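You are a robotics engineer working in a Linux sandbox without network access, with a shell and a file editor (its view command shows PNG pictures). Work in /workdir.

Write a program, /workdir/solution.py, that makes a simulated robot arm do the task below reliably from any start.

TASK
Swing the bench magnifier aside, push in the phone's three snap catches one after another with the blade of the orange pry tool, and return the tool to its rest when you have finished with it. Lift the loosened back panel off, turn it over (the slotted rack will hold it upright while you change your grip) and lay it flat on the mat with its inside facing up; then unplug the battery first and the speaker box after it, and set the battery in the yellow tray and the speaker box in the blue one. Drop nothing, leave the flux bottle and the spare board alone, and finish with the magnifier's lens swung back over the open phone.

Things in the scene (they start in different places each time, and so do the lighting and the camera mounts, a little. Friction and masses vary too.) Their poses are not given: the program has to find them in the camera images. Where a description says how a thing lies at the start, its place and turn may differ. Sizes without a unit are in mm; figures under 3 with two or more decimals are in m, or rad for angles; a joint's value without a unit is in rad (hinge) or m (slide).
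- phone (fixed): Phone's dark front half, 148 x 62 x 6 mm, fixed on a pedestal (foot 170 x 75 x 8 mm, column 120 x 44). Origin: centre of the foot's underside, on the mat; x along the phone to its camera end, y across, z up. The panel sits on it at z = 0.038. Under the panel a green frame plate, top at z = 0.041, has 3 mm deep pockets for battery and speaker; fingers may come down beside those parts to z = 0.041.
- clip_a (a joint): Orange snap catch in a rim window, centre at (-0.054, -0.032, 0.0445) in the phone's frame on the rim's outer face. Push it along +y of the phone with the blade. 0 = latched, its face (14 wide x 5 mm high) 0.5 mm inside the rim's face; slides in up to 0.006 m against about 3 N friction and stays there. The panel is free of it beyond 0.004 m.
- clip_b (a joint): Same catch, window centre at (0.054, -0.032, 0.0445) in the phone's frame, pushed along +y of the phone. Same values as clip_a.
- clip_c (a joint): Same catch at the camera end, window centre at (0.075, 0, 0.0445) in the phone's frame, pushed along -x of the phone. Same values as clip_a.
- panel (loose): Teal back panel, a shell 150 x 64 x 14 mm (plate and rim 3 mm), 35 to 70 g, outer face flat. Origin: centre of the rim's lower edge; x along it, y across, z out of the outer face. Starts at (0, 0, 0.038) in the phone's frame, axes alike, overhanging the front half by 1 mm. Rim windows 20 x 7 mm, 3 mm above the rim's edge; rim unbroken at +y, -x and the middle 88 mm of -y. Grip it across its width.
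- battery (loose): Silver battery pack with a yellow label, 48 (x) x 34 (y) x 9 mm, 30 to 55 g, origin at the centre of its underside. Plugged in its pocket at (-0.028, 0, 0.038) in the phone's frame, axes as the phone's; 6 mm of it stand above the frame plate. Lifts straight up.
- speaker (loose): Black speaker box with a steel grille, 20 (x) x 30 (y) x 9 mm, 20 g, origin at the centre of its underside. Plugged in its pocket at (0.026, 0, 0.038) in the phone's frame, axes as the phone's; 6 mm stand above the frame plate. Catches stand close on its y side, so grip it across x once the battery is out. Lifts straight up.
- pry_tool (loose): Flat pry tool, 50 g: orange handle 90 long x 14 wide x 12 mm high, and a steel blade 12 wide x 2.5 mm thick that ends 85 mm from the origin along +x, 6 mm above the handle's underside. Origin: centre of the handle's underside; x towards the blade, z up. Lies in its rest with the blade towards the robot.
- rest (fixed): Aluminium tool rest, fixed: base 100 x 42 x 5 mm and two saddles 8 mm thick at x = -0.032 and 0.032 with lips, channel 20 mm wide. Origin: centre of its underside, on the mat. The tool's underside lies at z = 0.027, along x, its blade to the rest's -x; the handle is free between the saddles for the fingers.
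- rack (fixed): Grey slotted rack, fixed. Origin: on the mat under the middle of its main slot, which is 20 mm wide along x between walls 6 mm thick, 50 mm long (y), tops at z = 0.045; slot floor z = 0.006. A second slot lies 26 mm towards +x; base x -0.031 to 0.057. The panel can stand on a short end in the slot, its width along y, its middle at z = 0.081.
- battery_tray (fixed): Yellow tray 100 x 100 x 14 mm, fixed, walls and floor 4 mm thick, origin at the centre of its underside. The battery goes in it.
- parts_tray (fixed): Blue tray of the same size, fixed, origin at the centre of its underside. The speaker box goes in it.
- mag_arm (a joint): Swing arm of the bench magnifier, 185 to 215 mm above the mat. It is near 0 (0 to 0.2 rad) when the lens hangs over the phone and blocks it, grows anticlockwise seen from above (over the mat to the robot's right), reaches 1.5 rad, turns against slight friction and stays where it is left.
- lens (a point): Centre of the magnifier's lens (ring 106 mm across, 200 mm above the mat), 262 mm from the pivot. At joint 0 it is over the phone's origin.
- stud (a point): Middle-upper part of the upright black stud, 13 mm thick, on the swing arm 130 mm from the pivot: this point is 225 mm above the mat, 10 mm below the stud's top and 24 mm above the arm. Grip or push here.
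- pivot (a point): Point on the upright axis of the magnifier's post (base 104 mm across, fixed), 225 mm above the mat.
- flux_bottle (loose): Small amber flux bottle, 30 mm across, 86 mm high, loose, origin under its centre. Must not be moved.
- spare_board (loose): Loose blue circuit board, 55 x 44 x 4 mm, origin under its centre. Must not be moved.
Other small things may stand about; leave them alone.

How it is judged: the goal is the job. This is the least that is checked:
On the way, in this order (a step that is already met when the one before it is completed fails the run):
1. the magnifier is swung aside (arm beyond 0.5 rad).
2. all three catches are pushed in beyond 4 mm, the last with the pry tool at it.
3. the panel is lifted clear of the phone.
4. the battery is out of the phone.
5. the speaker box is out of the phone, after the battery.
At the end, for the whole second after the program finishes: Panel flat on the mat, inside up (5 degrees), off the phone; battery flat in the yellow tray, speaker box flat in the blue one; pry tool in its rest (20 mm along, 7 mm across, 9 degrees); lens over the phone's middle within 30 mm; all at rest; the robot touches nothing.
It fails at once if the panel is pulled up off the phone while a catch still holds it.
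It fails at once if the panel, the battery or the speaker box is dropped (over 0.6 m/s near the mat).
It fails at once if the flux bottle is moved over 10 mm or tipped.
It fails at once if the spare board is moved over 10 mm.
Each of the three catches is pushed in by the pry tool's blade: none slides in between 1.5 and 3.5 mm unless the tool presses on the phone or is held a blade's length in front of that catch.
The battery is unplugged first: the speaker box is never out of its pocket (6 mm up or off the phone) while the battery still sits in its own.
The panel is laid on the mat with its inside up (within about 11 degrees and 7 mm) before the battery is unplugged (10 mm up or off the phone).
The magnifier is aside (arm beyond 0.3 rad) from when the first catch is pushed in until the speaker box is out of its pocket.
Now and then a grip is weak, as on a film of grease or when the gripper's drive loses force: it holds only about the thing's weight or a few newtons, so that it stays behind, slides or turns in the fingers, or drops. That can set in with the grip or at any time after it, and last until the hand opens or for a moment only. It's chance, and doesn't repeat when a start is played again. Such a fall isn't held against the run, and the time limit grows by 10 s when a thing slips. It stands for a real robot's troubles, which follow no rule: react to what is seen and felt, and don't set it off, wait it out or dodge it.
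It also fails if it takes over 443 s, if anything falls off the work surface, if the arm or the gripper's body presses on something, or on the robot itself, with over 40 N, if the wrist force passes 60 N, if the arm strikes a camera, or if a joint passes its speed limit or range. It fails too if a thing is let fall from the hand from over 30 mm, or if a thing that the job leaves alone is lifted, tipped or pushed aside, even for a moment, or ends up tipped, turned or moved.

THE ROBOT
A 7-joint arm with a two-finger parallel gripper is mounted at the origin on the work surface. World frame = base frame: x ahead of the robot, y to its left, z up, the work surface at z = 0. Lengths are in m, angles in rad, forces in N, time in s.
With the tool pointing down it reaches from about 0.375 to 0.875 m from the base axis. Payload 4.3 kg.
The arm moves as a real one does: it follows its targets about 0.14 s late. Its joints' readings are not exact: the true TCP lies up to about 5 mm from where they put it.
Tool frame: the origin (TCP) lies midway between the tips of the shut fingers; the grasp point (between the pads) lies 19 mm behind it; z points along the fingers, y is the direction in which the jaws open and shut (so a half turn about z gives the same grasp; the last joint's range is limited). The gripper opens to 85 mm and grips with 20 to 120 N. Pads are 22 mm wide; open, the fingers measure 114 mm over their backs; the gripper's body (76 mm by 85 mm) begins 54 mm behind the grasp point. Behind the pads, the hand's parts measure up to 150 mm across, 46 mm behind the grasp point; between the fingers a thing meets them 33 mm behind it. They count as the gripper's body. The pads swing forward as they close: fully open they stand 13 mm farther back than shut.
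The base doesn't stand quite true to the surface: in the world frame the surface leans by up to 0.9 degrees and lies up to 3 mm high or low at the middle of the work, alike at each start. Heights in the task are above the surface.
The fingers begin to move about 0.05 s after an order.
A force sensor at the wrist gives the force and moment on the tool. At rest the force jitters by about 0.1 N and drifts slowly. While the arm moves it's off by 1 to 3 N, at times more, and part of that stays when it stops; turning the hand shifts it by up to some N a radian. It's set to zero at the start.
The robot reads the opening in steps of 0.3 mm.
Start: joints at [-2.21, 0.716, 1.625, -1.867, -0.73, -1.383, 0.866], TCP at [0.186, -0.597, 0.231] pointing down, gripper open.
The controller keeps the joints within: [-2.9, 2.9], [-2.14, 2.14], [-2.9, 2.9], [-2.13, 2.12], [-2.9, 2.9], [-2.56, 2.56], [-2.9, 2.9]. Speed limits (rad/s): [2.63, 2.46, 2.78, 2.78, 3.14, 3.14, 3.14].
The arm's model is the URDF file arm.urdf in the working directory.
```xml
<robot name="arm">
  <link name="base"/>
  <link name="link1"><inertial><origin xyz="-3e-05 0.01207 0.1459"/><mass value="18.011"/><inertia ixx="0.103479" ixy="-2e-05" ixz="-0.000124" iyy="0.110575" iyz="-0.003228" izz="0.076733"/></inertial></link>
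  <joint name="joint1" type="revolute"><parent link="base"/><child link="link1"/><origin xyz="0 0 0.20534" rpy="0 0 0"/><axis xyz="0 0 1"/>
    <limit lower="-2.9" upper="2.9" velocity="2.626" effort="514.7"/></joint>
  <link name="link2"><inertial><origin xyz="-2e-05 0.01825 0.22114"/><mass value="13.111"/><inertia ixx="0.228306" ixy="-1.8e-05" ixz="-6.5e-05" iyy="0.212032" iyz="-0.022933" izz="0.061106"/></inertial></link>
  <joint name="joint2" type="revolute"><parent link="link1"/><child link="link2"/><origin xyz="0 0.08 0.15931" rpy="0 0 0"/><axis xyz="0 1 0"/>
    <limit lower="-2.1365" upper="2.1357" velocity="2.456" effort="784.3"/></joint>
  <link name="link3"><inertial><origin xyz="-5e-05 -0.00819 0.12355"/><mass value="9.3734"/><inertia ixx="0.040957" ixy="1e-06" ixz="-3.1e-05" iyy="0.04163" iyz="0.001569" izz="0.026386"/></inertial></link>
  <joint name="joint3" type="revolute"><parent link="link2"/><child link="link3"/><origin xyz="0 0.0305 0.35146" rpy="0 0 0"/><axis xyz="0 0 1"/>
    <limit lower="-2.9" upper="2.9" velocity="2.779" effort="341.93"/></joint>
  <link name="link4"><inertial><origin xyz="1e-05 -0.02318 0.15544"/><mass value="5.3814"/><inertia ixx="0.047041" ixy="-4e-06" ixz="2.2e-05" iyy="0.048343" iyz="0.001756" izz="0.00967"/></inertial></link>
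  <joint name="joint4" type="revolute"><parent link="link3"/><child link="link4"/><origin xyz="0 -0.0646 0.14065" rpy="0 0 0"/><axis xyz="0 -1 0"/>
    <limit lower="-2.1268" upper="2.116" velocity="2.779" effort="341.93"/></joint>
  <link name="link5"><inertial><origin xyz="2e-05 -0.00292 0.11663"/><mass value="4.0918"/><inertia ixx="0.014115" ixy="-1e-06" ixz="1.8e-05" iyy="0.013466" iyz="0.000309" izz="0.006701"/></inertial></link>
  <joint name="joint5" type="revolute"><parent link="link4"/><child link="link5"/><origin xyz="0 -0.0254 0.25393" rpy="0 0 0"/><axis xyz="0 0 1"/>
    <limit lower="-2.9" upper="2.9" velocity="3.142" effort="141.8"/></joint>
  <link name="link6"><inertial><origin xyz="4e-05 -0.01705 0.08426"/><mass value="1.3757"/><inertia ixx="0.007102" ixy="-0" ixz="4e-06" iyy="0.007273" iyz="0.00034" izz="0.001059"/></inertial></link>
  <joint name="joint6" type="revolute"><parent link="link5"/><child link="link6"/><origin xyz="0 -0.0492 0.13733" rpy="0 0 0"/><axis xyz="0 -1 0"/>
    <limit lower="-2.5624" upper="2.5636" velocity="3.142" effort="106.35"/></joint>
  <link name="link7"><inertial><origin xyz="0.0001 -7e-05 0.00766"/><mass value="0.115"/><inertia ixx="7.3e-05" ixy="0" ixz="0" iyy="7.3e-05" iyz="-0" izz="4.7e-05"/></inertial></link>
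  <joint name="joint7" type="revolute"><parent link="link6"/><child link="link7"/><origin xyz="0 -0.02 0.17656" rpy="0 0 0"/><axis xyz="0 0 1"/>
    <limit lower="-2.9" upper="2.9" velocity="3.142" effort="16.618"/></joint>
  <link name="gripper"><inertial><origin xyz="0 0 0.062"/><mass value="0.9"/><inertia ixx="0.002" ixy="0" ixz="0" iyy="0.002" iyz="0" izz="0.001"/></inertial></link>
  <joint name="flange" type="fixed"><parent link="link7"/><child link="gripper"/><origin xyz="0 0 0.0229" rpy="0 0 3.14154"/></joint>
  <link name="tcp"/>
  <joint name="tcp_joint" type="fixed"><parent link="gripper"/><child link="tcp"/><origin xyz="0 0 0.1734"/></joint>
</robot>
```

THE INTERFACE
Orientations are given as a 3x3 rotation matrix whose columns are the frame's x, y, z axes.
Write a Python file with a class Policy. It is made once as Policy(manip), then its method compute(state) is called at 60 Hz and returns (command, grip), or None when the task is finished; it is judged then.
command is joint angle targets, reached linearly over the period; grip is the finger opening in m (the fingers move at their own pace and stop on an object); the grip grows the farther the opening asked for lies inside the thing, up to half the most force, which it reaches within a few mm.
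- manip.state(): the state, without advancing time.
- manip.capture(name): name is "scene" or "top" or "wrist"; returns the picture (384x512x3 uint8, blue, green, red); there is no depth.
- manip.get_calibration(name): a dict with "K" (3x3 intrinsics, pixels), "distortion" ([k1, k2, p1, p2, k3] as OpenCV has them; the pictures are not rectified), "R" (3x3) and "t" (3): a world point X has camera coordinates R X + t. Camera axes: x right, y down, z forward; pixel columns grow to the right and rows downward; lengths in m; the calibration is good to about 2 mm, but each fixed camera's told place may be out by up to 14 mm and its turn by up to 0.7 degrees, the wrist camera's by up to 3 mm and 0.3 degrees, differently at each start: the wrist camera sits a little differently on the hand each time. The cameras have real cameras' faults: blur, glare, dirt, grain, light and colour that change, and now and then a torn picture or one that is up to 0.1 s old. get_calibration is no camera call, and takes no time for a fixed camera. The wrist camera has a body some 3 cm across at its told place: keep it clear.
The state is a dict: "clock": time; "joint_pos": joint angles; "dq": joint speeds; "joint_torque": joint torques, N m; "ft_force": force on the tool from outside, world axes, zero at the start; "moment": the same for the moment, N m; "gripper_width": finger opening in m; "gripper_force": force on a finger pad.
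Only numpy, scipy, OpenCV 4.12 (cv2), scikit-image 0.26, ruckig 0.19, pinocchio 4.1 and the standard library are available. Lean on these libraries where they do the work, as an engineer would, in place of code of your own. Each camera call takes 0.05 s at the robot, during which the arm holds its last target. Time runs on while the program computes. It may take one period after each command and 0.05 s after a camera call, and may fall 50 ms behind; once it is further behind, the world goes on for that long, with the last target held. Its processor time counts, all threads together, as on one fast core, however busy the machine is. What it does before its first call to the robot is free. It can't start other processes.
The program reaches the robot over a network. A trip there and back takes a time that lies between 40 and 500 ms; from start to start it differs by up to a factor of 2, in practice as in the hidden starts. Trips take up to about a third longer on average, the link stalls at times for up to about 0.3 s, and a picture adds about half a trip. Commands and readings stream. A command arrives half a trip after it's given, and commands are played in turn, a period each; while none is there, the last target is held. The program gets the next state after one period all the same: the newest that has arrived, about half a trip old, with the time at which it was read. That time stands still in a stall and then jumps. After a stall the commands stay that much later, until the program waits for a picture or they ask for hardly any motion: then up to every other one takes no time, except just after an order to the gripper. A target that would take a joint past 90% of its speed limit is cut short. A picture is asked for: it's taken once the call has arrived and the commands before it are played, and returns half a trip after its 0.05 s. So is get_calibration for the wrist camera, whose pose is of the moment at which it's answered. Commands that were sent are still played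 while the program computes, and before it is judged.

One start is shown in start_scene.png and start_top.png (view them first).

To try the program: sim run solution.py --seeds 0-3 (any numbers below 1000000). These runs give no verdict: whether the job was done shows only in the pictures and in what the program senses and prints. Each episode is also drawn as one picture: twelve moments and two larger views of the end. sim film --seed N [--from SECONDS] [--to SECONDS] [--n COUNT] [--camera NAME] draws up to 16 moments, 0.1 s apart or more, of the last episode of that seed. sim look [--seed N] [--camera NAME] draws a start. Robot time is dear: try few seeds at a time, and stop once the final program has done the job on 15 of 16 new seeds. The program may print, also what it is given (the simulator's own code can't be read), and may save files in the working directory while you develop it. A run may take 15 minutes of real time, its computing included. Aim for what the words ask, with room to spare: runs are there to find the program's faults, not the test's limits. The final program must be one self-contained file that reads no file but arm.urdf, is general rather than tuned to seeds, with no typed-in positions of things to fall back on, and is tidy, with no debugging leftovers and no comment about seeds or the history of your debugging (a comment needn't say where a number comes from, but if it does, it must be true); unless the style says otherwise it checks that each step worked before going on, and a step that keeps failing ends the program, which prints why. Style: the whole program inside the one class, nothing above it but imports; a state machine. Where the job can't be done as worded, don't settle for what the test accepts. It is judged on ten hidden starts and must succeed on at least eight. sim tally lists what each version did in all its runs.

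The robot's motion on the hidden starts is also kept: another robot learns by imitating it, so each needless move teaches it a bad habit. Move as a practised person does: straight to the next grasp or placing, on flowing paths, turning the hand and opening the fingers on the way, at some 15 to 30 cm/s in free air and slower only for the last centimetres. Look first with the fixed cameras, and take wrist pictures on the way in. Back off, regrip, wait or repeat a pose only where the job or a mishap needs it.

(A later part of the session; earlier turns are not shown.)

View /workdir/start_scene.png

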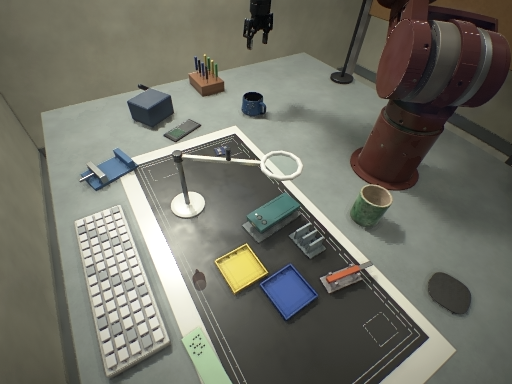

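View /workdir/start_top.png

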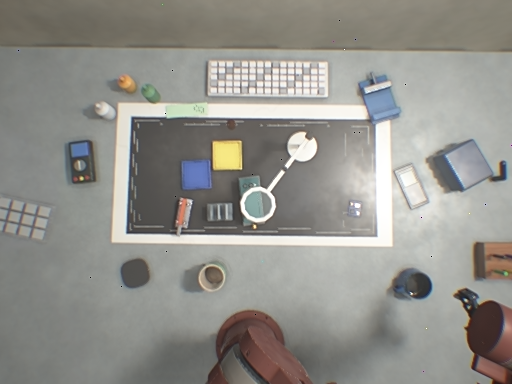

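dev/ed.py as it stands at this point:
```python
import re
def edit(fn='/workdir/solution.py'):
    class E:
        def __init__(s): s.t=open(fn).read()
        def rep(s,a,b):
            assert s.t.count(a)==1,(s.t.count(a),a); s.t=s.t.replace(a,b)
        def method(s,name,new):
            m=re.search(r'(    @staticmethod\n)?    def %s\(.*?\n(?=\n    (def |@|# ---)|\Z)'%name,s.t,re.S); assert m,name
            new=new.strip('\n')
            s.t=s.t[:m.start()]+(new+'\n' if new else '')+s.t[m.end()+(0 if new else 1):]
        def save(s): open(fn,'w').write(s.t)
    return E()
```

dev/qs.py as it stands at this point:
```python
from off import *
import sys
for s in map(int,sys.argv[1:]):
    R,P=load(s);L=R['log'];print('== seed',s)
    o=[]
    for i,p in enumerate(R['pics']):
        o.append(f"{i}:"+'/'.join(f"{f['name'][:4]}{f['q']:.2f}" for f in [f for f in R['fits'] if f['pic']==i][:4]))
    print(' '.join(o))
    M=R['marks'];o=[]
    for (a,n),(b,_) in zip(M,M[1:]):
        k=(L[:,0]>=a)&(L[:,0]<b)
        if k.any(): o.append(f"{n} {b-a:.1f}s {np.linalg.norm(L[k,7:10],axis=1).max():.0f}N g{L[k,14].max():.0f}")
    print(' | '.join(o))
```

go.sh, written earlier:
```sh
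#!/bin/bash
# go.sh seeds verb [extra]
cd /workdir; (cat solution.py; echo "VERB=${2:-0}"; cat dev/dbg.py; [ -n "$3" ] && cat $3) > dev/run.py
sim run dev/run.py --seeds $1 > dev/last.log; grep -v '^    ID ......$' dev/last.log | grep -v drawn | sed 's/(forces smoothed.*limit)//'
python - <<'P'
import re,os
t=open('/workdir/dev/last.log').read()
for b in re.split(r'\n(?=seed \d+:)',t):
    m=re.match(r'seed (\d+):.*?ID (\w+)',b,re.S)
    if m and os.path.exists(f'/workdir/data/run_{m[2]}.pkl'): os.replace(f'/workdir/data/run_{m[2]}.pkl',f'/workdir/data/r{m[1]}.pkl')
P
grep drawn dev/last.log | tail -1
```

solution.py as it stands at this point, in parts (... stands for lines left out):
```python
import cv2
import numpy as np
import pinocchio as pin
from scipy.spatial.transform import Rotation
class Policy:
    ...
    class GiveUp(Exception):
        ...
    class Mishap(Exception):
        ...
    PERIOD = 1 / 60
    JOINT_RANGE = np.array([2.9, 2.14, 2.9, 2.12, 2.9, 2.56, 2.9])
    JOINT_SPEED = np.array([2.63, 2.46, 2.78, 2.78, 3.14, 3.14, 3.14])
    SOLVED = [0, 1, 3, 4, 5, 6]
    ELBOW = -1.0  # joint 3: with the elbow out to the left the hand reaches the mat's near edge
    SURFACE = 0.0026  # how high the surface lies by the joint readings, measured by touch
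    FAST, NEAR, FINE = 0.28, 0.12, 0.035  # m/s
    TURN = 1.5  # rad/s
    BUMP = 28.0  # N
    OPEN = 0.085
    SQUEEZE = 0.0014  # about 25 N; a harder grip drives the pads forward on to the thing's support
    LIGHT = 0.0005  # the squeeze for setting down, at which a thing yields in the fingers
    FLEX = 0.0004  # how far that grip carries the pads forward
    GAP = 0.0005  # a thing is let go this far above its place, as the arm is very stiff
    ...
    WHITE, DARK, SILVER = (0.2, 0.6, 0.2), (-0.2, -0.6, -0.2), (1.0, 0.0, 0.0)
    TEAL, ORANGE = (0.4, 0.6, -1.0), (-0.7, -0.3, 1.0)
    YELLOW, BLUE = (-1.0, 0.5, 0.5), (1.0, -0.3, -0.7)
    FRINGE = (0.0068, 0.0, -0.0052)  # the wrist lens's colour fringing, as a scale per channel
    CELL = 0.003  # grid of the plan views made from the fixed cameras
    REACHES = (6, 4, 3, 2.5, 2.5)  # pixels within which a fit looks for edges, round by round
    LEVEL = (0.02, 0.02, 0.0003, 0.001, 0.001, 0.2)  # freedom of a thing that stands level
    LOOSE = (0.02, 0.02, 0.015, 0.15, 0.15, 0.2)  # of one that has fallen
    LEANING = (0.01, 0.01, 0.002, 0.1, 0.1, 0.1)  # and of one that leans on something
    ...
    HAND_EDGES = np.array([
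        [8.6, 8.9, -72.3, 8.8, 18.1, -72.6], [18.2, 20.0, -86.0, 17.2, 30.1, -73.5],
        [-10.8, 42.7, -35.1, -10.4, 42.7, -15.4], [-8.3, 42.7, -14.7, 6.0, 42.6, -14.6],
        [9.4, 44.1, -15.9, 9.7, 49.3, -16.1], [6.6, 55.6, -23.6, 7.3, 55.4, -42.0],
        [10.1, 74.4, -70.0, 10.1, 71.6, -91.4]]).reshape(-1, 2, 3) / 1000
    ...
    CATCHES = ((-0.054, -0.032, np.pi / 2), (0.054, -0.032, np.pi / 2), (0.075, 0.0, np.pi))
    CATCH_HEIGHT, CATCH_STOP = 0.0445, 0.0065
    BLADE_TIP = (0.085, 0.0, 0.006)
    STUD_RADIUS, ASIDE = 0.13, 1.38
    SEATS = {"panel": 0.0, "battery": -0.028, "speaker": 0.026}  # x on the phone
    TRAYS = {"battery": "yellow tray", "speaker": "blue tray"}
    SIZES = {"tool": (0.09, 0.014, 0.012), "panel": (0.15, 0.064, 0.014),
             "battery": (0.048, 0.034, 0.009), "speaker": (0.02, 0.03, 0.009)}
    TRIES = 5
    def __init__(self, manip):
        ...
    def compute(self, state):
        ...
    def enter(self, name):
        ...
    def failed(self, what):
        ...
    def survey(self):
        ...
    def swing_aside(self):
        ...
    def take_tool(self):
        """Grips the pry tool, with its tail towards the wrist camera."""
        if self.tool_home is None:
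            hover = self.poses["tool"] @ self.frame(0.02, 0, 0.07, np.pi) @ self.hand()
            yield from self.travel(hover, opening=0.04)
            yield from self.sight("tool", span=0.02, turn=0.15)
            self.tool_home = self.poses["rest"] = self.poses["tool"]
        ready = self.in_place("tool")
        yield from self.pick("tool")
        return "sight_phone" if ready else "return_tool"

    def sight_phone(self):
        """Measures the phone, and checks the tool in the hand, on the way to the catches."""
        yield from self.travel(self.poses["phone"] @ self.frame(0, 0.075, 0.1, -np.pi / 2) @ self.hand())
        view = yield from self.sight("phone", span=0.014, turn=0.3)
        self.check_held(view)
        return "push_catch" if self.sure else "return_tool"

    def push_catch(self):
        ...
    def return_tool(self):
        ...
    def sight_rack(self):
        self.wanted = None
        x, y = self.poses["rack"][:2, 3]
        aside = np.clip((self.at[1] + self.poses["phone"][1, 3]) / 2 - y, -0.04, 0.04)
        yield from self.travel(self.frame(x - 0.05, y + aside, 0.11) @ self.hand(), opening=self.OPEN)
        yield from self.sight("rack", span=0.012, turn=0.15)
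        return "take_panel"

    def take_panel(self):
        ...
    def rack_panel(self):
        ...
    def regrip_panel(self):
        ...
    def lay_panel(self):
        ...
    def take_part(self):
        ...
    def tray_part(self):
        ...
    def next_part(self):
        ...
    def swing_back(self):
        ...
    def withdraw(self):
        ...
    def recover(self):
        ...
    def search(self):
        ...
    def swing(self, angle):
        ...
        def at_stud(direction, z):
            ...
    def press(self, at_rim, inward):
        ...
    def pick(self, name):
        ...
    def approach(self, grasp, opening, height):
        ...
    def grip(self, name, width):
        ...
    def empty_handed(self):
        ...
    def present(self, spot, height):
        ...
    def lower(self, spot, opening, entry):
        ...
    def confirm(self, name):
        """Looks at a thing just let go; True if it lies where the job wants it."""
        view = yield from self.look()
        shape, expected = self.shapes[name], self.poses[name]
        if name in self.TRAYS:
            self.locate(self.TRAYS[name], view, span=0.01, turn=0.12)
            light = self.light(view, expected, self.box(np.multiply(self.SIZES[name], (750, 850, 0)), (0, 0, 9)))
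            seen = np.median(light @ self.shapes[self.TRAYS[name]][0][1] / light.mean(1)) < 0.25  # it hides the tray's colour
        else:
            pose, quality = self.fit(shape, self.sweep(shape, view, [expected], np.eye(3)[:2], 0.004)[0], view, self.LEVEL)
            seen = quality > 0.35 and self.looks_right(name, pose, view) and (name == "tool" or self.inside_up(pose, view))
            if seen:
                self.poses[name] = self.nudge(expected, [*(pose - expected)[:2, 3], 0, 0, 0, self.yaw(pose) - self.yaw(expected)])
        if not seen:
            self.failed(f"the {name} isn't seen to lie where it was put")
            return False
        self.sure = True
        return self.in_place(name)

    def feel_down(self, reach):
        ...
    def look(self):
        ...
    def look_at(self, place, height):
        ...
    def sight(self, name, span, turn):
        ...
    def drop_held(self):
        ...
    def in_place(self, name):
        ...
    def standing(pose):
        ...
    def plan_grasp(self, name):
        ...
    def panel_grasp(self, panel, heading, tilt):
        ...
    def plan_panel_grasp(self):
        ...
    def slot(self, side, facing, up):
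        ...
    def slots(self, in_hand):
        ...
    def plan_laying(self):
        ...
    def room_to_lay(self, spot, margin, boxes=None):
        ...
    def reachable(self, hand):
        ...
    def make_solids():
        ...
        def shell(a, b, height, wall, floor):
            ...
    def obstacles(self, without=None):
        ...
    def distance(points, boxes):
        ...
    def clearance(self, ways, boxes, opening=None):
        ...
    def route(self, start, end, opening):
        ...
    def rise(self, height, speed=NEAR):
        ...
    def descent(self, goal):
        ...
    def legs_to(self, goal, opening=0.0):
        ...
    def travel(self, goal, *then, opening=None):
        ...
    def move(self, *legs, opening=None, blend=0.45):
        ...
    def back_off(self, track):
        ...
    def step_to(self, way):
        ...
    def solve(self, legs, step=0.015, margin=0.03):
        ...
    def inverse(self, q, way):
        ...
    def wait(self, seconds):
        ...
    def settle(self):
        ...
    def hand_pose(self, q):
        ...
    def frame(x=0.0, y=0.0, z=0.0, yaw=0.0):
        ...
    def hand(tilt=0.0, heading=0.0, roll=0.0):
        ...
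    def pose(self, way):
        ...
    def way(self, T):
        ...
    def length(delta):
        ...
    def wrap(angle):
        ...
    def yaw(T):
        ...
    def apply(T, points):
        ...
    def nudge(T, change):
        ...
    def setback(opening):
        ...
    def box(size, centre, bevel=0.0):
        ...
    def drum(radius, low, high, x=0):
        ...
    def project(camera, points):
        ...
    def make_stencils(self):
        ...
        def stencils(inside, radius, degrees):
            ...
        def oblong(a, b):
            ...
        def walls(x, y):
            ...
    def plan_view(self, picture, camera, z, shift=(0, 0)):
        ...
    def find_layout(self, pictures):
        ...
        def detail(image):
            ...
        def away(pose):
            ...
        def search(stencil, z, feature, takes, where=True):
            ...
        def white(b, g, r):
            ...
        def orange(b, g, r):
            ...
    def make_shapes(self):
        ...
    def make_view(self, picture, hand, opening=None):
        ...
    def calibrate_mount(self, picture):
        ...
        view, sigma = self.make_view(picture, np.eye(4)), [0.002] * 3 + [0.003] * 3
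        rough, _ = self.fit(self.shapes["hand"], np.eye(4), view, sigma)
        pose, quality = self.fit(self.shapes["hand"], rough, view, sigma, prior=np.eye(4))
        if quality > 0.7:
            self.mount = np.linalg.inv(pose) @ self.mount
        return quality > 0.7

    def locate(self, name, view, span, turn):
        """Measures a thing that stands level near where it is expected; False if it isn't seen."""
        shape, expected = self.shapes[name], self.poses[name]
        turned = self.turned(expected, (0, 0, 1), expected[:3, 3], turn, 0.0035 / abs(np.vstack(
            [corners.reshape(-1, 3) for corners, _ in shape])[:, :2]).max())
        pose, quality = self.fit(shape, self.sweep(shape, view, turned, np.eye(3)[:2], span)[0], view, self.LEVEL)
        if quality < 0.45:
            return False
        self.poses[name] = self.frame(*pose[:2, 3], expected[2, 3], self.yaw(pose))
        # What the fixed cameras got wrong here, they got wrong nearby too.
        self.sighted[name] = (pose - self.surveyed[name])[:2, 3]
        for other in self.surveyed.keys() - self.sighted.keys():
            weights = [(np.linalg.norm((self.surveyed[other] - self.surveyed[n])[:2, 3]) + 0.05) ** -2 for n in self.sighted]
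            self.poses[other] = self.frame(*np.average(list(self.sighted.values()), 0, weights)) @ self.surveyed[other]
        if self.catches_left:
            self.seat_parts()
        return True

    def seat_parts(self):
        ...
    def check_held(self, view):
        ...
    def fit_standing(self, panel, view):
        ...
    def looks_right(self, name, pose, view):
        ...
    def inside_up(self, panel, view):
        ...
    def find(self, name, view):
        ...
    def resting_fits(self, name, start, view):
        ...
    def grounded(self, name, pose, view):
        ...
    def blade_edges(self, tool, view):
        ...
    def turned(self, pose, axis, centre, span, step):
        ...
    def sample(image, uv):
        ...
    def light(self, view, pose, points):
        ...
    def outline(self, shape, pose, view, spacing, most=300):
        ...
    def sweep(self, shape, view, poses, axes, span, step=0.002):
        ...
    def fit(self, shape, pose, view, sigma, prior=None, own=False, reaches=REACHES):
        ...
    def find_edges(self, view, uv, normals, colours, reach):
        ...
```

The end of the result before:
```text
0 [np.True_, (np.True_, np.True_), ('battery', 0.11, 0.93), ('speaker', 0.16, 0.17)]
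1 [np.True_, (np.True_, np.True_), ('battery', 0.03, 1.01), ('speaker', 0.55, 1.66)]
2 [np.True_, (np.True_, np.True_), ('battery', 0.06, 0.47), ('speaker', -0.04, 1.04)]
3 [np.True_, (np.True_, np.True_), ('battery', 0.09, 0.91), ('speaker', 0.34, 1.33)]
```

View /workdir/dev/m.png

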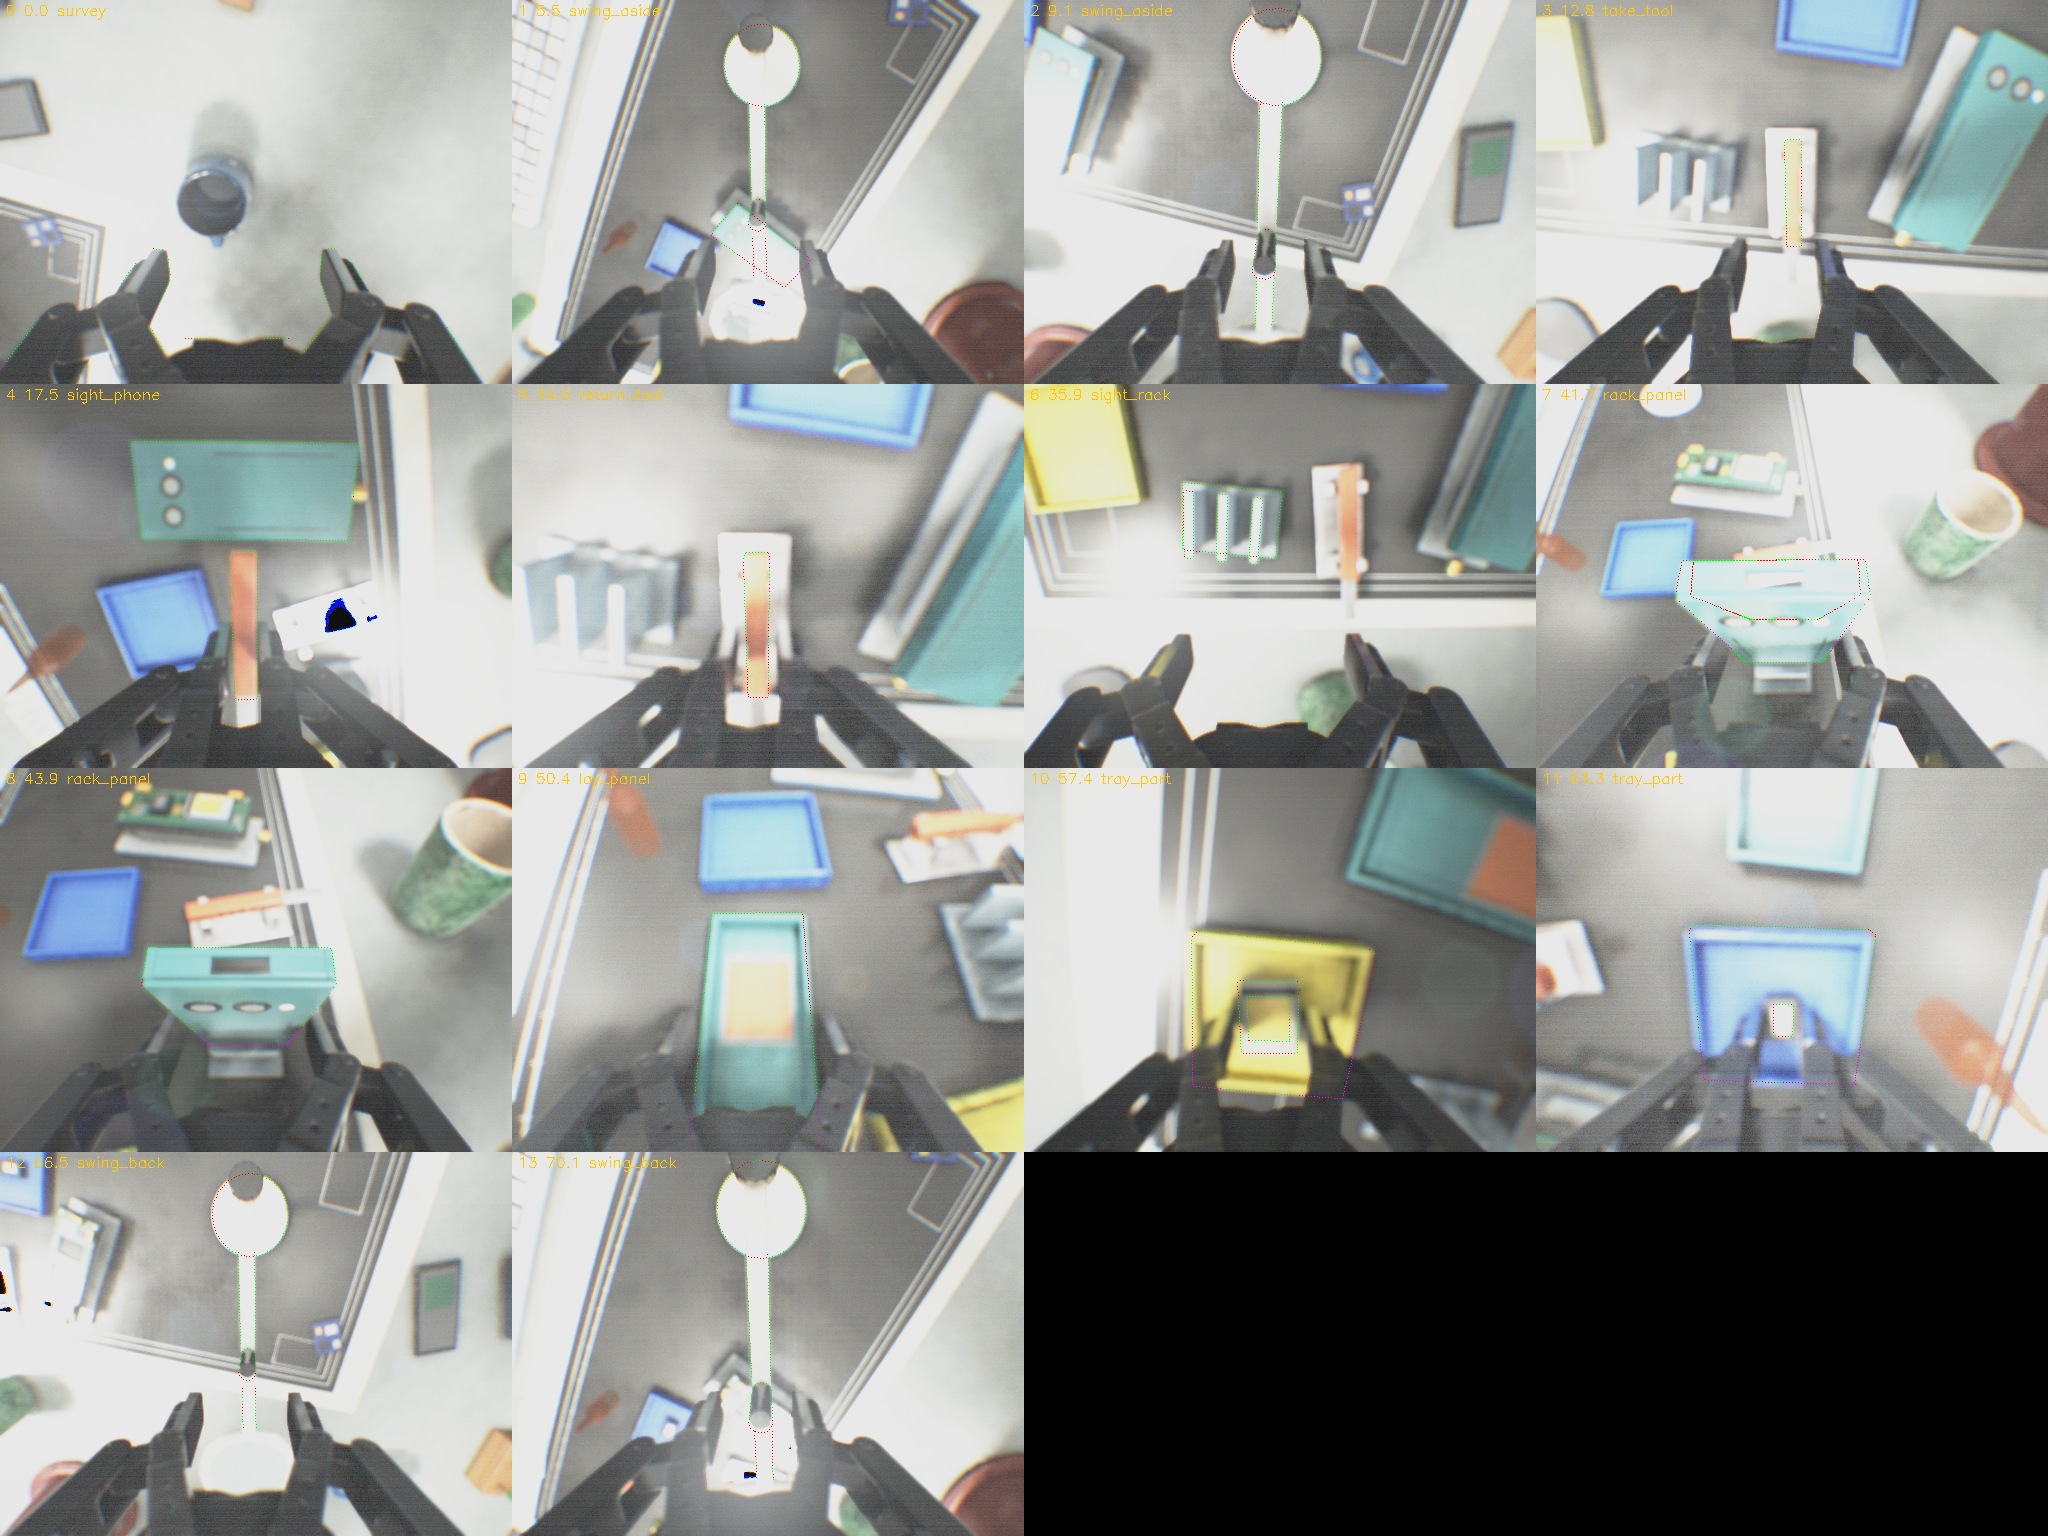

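```bash
cd /workdir/dev && python - <<'E'
from ed import edit
e=edit()
e.rep('''            light = self.light(view, expected, self.box(np.multiply(self.SIZES[name], (750, 850, 0)), (0, 0, 9)))
            seen = np.median(light @ self.shapes[self.TRAYS[name]][0][1] / light.mean(1)) < 0.25  # it hides the tray's colour
''','''            face = np.mgrid[-0.42:0.42:9j, -0.42:0.42:9j, 1:2].reshape(3, -1).T * self.SIZES[name]
            light, tray_colour = self.light(view, expected, face), self.shapes[self.TRAYS[name]][0][1]
            seen = np.mean(light @ tray_colour < 0.3 * light.mean(1)) > 0.15
''')
e.method('sight','''
    def sight(self, name, span, turn, least=0.45):
        """Measures a thing from here, or, as glare may hide it, from a little to either side."""
        first, side = self.pose(self.at), 1
        while True:
            view = yield from self.look()
            if self.locate(name, view, span, turn, least):
                return view
            self.failed(f"the wrist camera doesn't find the {name}")
            span, turn, least, side = span + 0.008, turn + 0.08, max(least - 0.1, 0.4), -side
            yield from self.travel(first @ self.frame(0, 0.045 * side, -0.045))
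''')
e.rep('def locate(self, name, view, span, turn):','def locate(self, name, view, span, turn, least=0.45):')
e.rep('''        if quality < 0.45:
            return False
        self.poses[name] = self.frame(''','''        if quality < least:
            return False
        self.poses[name] = self.frame(''')
e.rep('self.sight("phone", span=0.014, turn=0.3)','self.sight("phone", span=0.014, turn=0.3, least=0.7)')
e.rep('self.sight("tool", span=0.02, turn=0.15)','self.sight("tool", span=0.02, turn=0.15, least=0.6)')
e.rep('self.sight("rack", span=0.012, turn=0.15)','self.sight("rack", span=0.012, turn=0.15, least=0.55)')
e.save()
E
./go.sh 4-7 0; python qs.py 4 5 6 7
```

```text
seed 4: ran (77.36 s, 0.66 s of it while the program computed)
  peaks : {'wrist_N': 22.66, 'joint_speed': 0.6}
  printed:
    ID 1659d4 END done
seed 5: ran (77.93 s, 0.97 s of it while the program computed)
  peaks : {'wrist_N': 24.24, 'joint_speed': 0.6}
  printed:
    ID 4239df END done
seed 6: ran (76.38 s, 1.38 s of it while the program computed)
  peaks : {'wrist_N': 18.28, 'joint_speed': 0.6}
  printed:
    ID bfb786 END done
seed 7: stopped at 30.37 s: the force at the wrist passed 60 N (30.37 s, 0.55 s of it while the program computed)
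  peaks : {'wrist_N': 65.07, 'joint_speed': 0.57}
  printed:
4 run
seed 7 drawn, picture: /workdir/pics/film_46_7.png
== seed 4
0:hand0.82/hand0.97 1:magn0.83/phon0.74 2:magn0.74 3:tool0.94 4:phon1.00/tool0.82/tool0.82/tool0.82 5:tool0.79 6:rack0.96 7:pane0.80/pane0.82/pane0.51/pane0.52 8:stan0.93 9:pane0.96 10:yell0.84 11:blue0.93 12:magn0.82 13:magn0.82
swing_aside 10.0s 5N g2 | take_tool 6.3s 3N g4 | sight_phone 3.0s 12N g29 | push_catch 4.1s 6N g28 | push_catch 4.2s 18N g28 | push_catch 5.1s 13N g28 | return_tool 4.5s 15N g28 | sight_rack 2.3s 2N g0 | take_panel 2.5s 10N g9 | rack_panel 5.9s 23N g29 | regrip_panel 2.7s 5N g14 | lay_panel 3.9s 23N g24 | take_part 3.1s 12N g10 | tray_part 3.1s 22N g23 | take_part 2.9s 7N g14 | tray_part 3.4s 11N g23 | swing_back 7.6s 5N g1 | withdraw 1.1s 2N g0
== seed 5
0:hand0.96/hand0.96 1:magn0.82/phon0.61 2:magn0.81 3:tool1.00 4:phon0.99/tool0.91 5:tool0.80 6:rack0.90 7:pane0.92 8:stan0.97 9:pane0.89 10:yell0.95 11:blue0.96 12:magn0.85 13:magn0.85
swing_aside 10.8s 4N g1 | take_tool 5.8s 10N g11 | sight_phone 3.3s 22N g30 | push_catch 3.8s 6N g28 | push_catch 3.8s 19N g28 | push_catch 4.6s 19N g28 | return_tool 3.7s 15N g28 | sight_rack 2.4s 4N g0 | take_panel 2.8s 8N g9 | rack_panel 6.0s 17N g29 | regrip_panel 2.7s 5N g13 | lay_panel 4.7s 24N g23 | take_part 3.3s 11N g10 | tray_part 3.7s 14N g23 | take_part 3.1s 12N g14 | tray_part 3.2s 16N g23 | swing_back 7.3s 5N g1 | withdraw 1.2s 2N g0
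== seed 6
0:hand0.96/hand0.96 1:magn0.83/phon0.78 2:magn0.72 3:tool0.93 4:phon0.98/tool0.81/tool0.82/tool0.82 5:tool0.81 6:rack0.83 7:pane0.66/pane0.66/pane0.63/pane0.65 8:stan0.83 9:pane0.86 10:yell0.83 11:blue0.86 12:magn0.77 13:magn0.82
swing_aside 9.4s 4N g1 | take_tool 6.2s 5N g14 | sight_phone 3.1s 11N g29 | push_catch 4.0s 7N g28 | push_catch 3.8s 14N g28 | push_catch 4.6s 14N g28 | return_tool 4.1s 11N g28 | sight_rack 2.5s 3N g0 | take_panel 2.5s 8N g10 | rack_panel 6.1s 19N g30 | regrip_panel 2.6s 4N g10 | lay_panel 4.1s 13N g24 | take_part 3.0s 5N g6 | tray_part 3.4s 8N g23 | take_part 2.9s 6N g11 | tray_part 3.7s 12N g22 | swing_back 7.8s 4N g1 | withdraw 1.1s 2N g0
== seed 7
0:hand0.96/hand0.96
```

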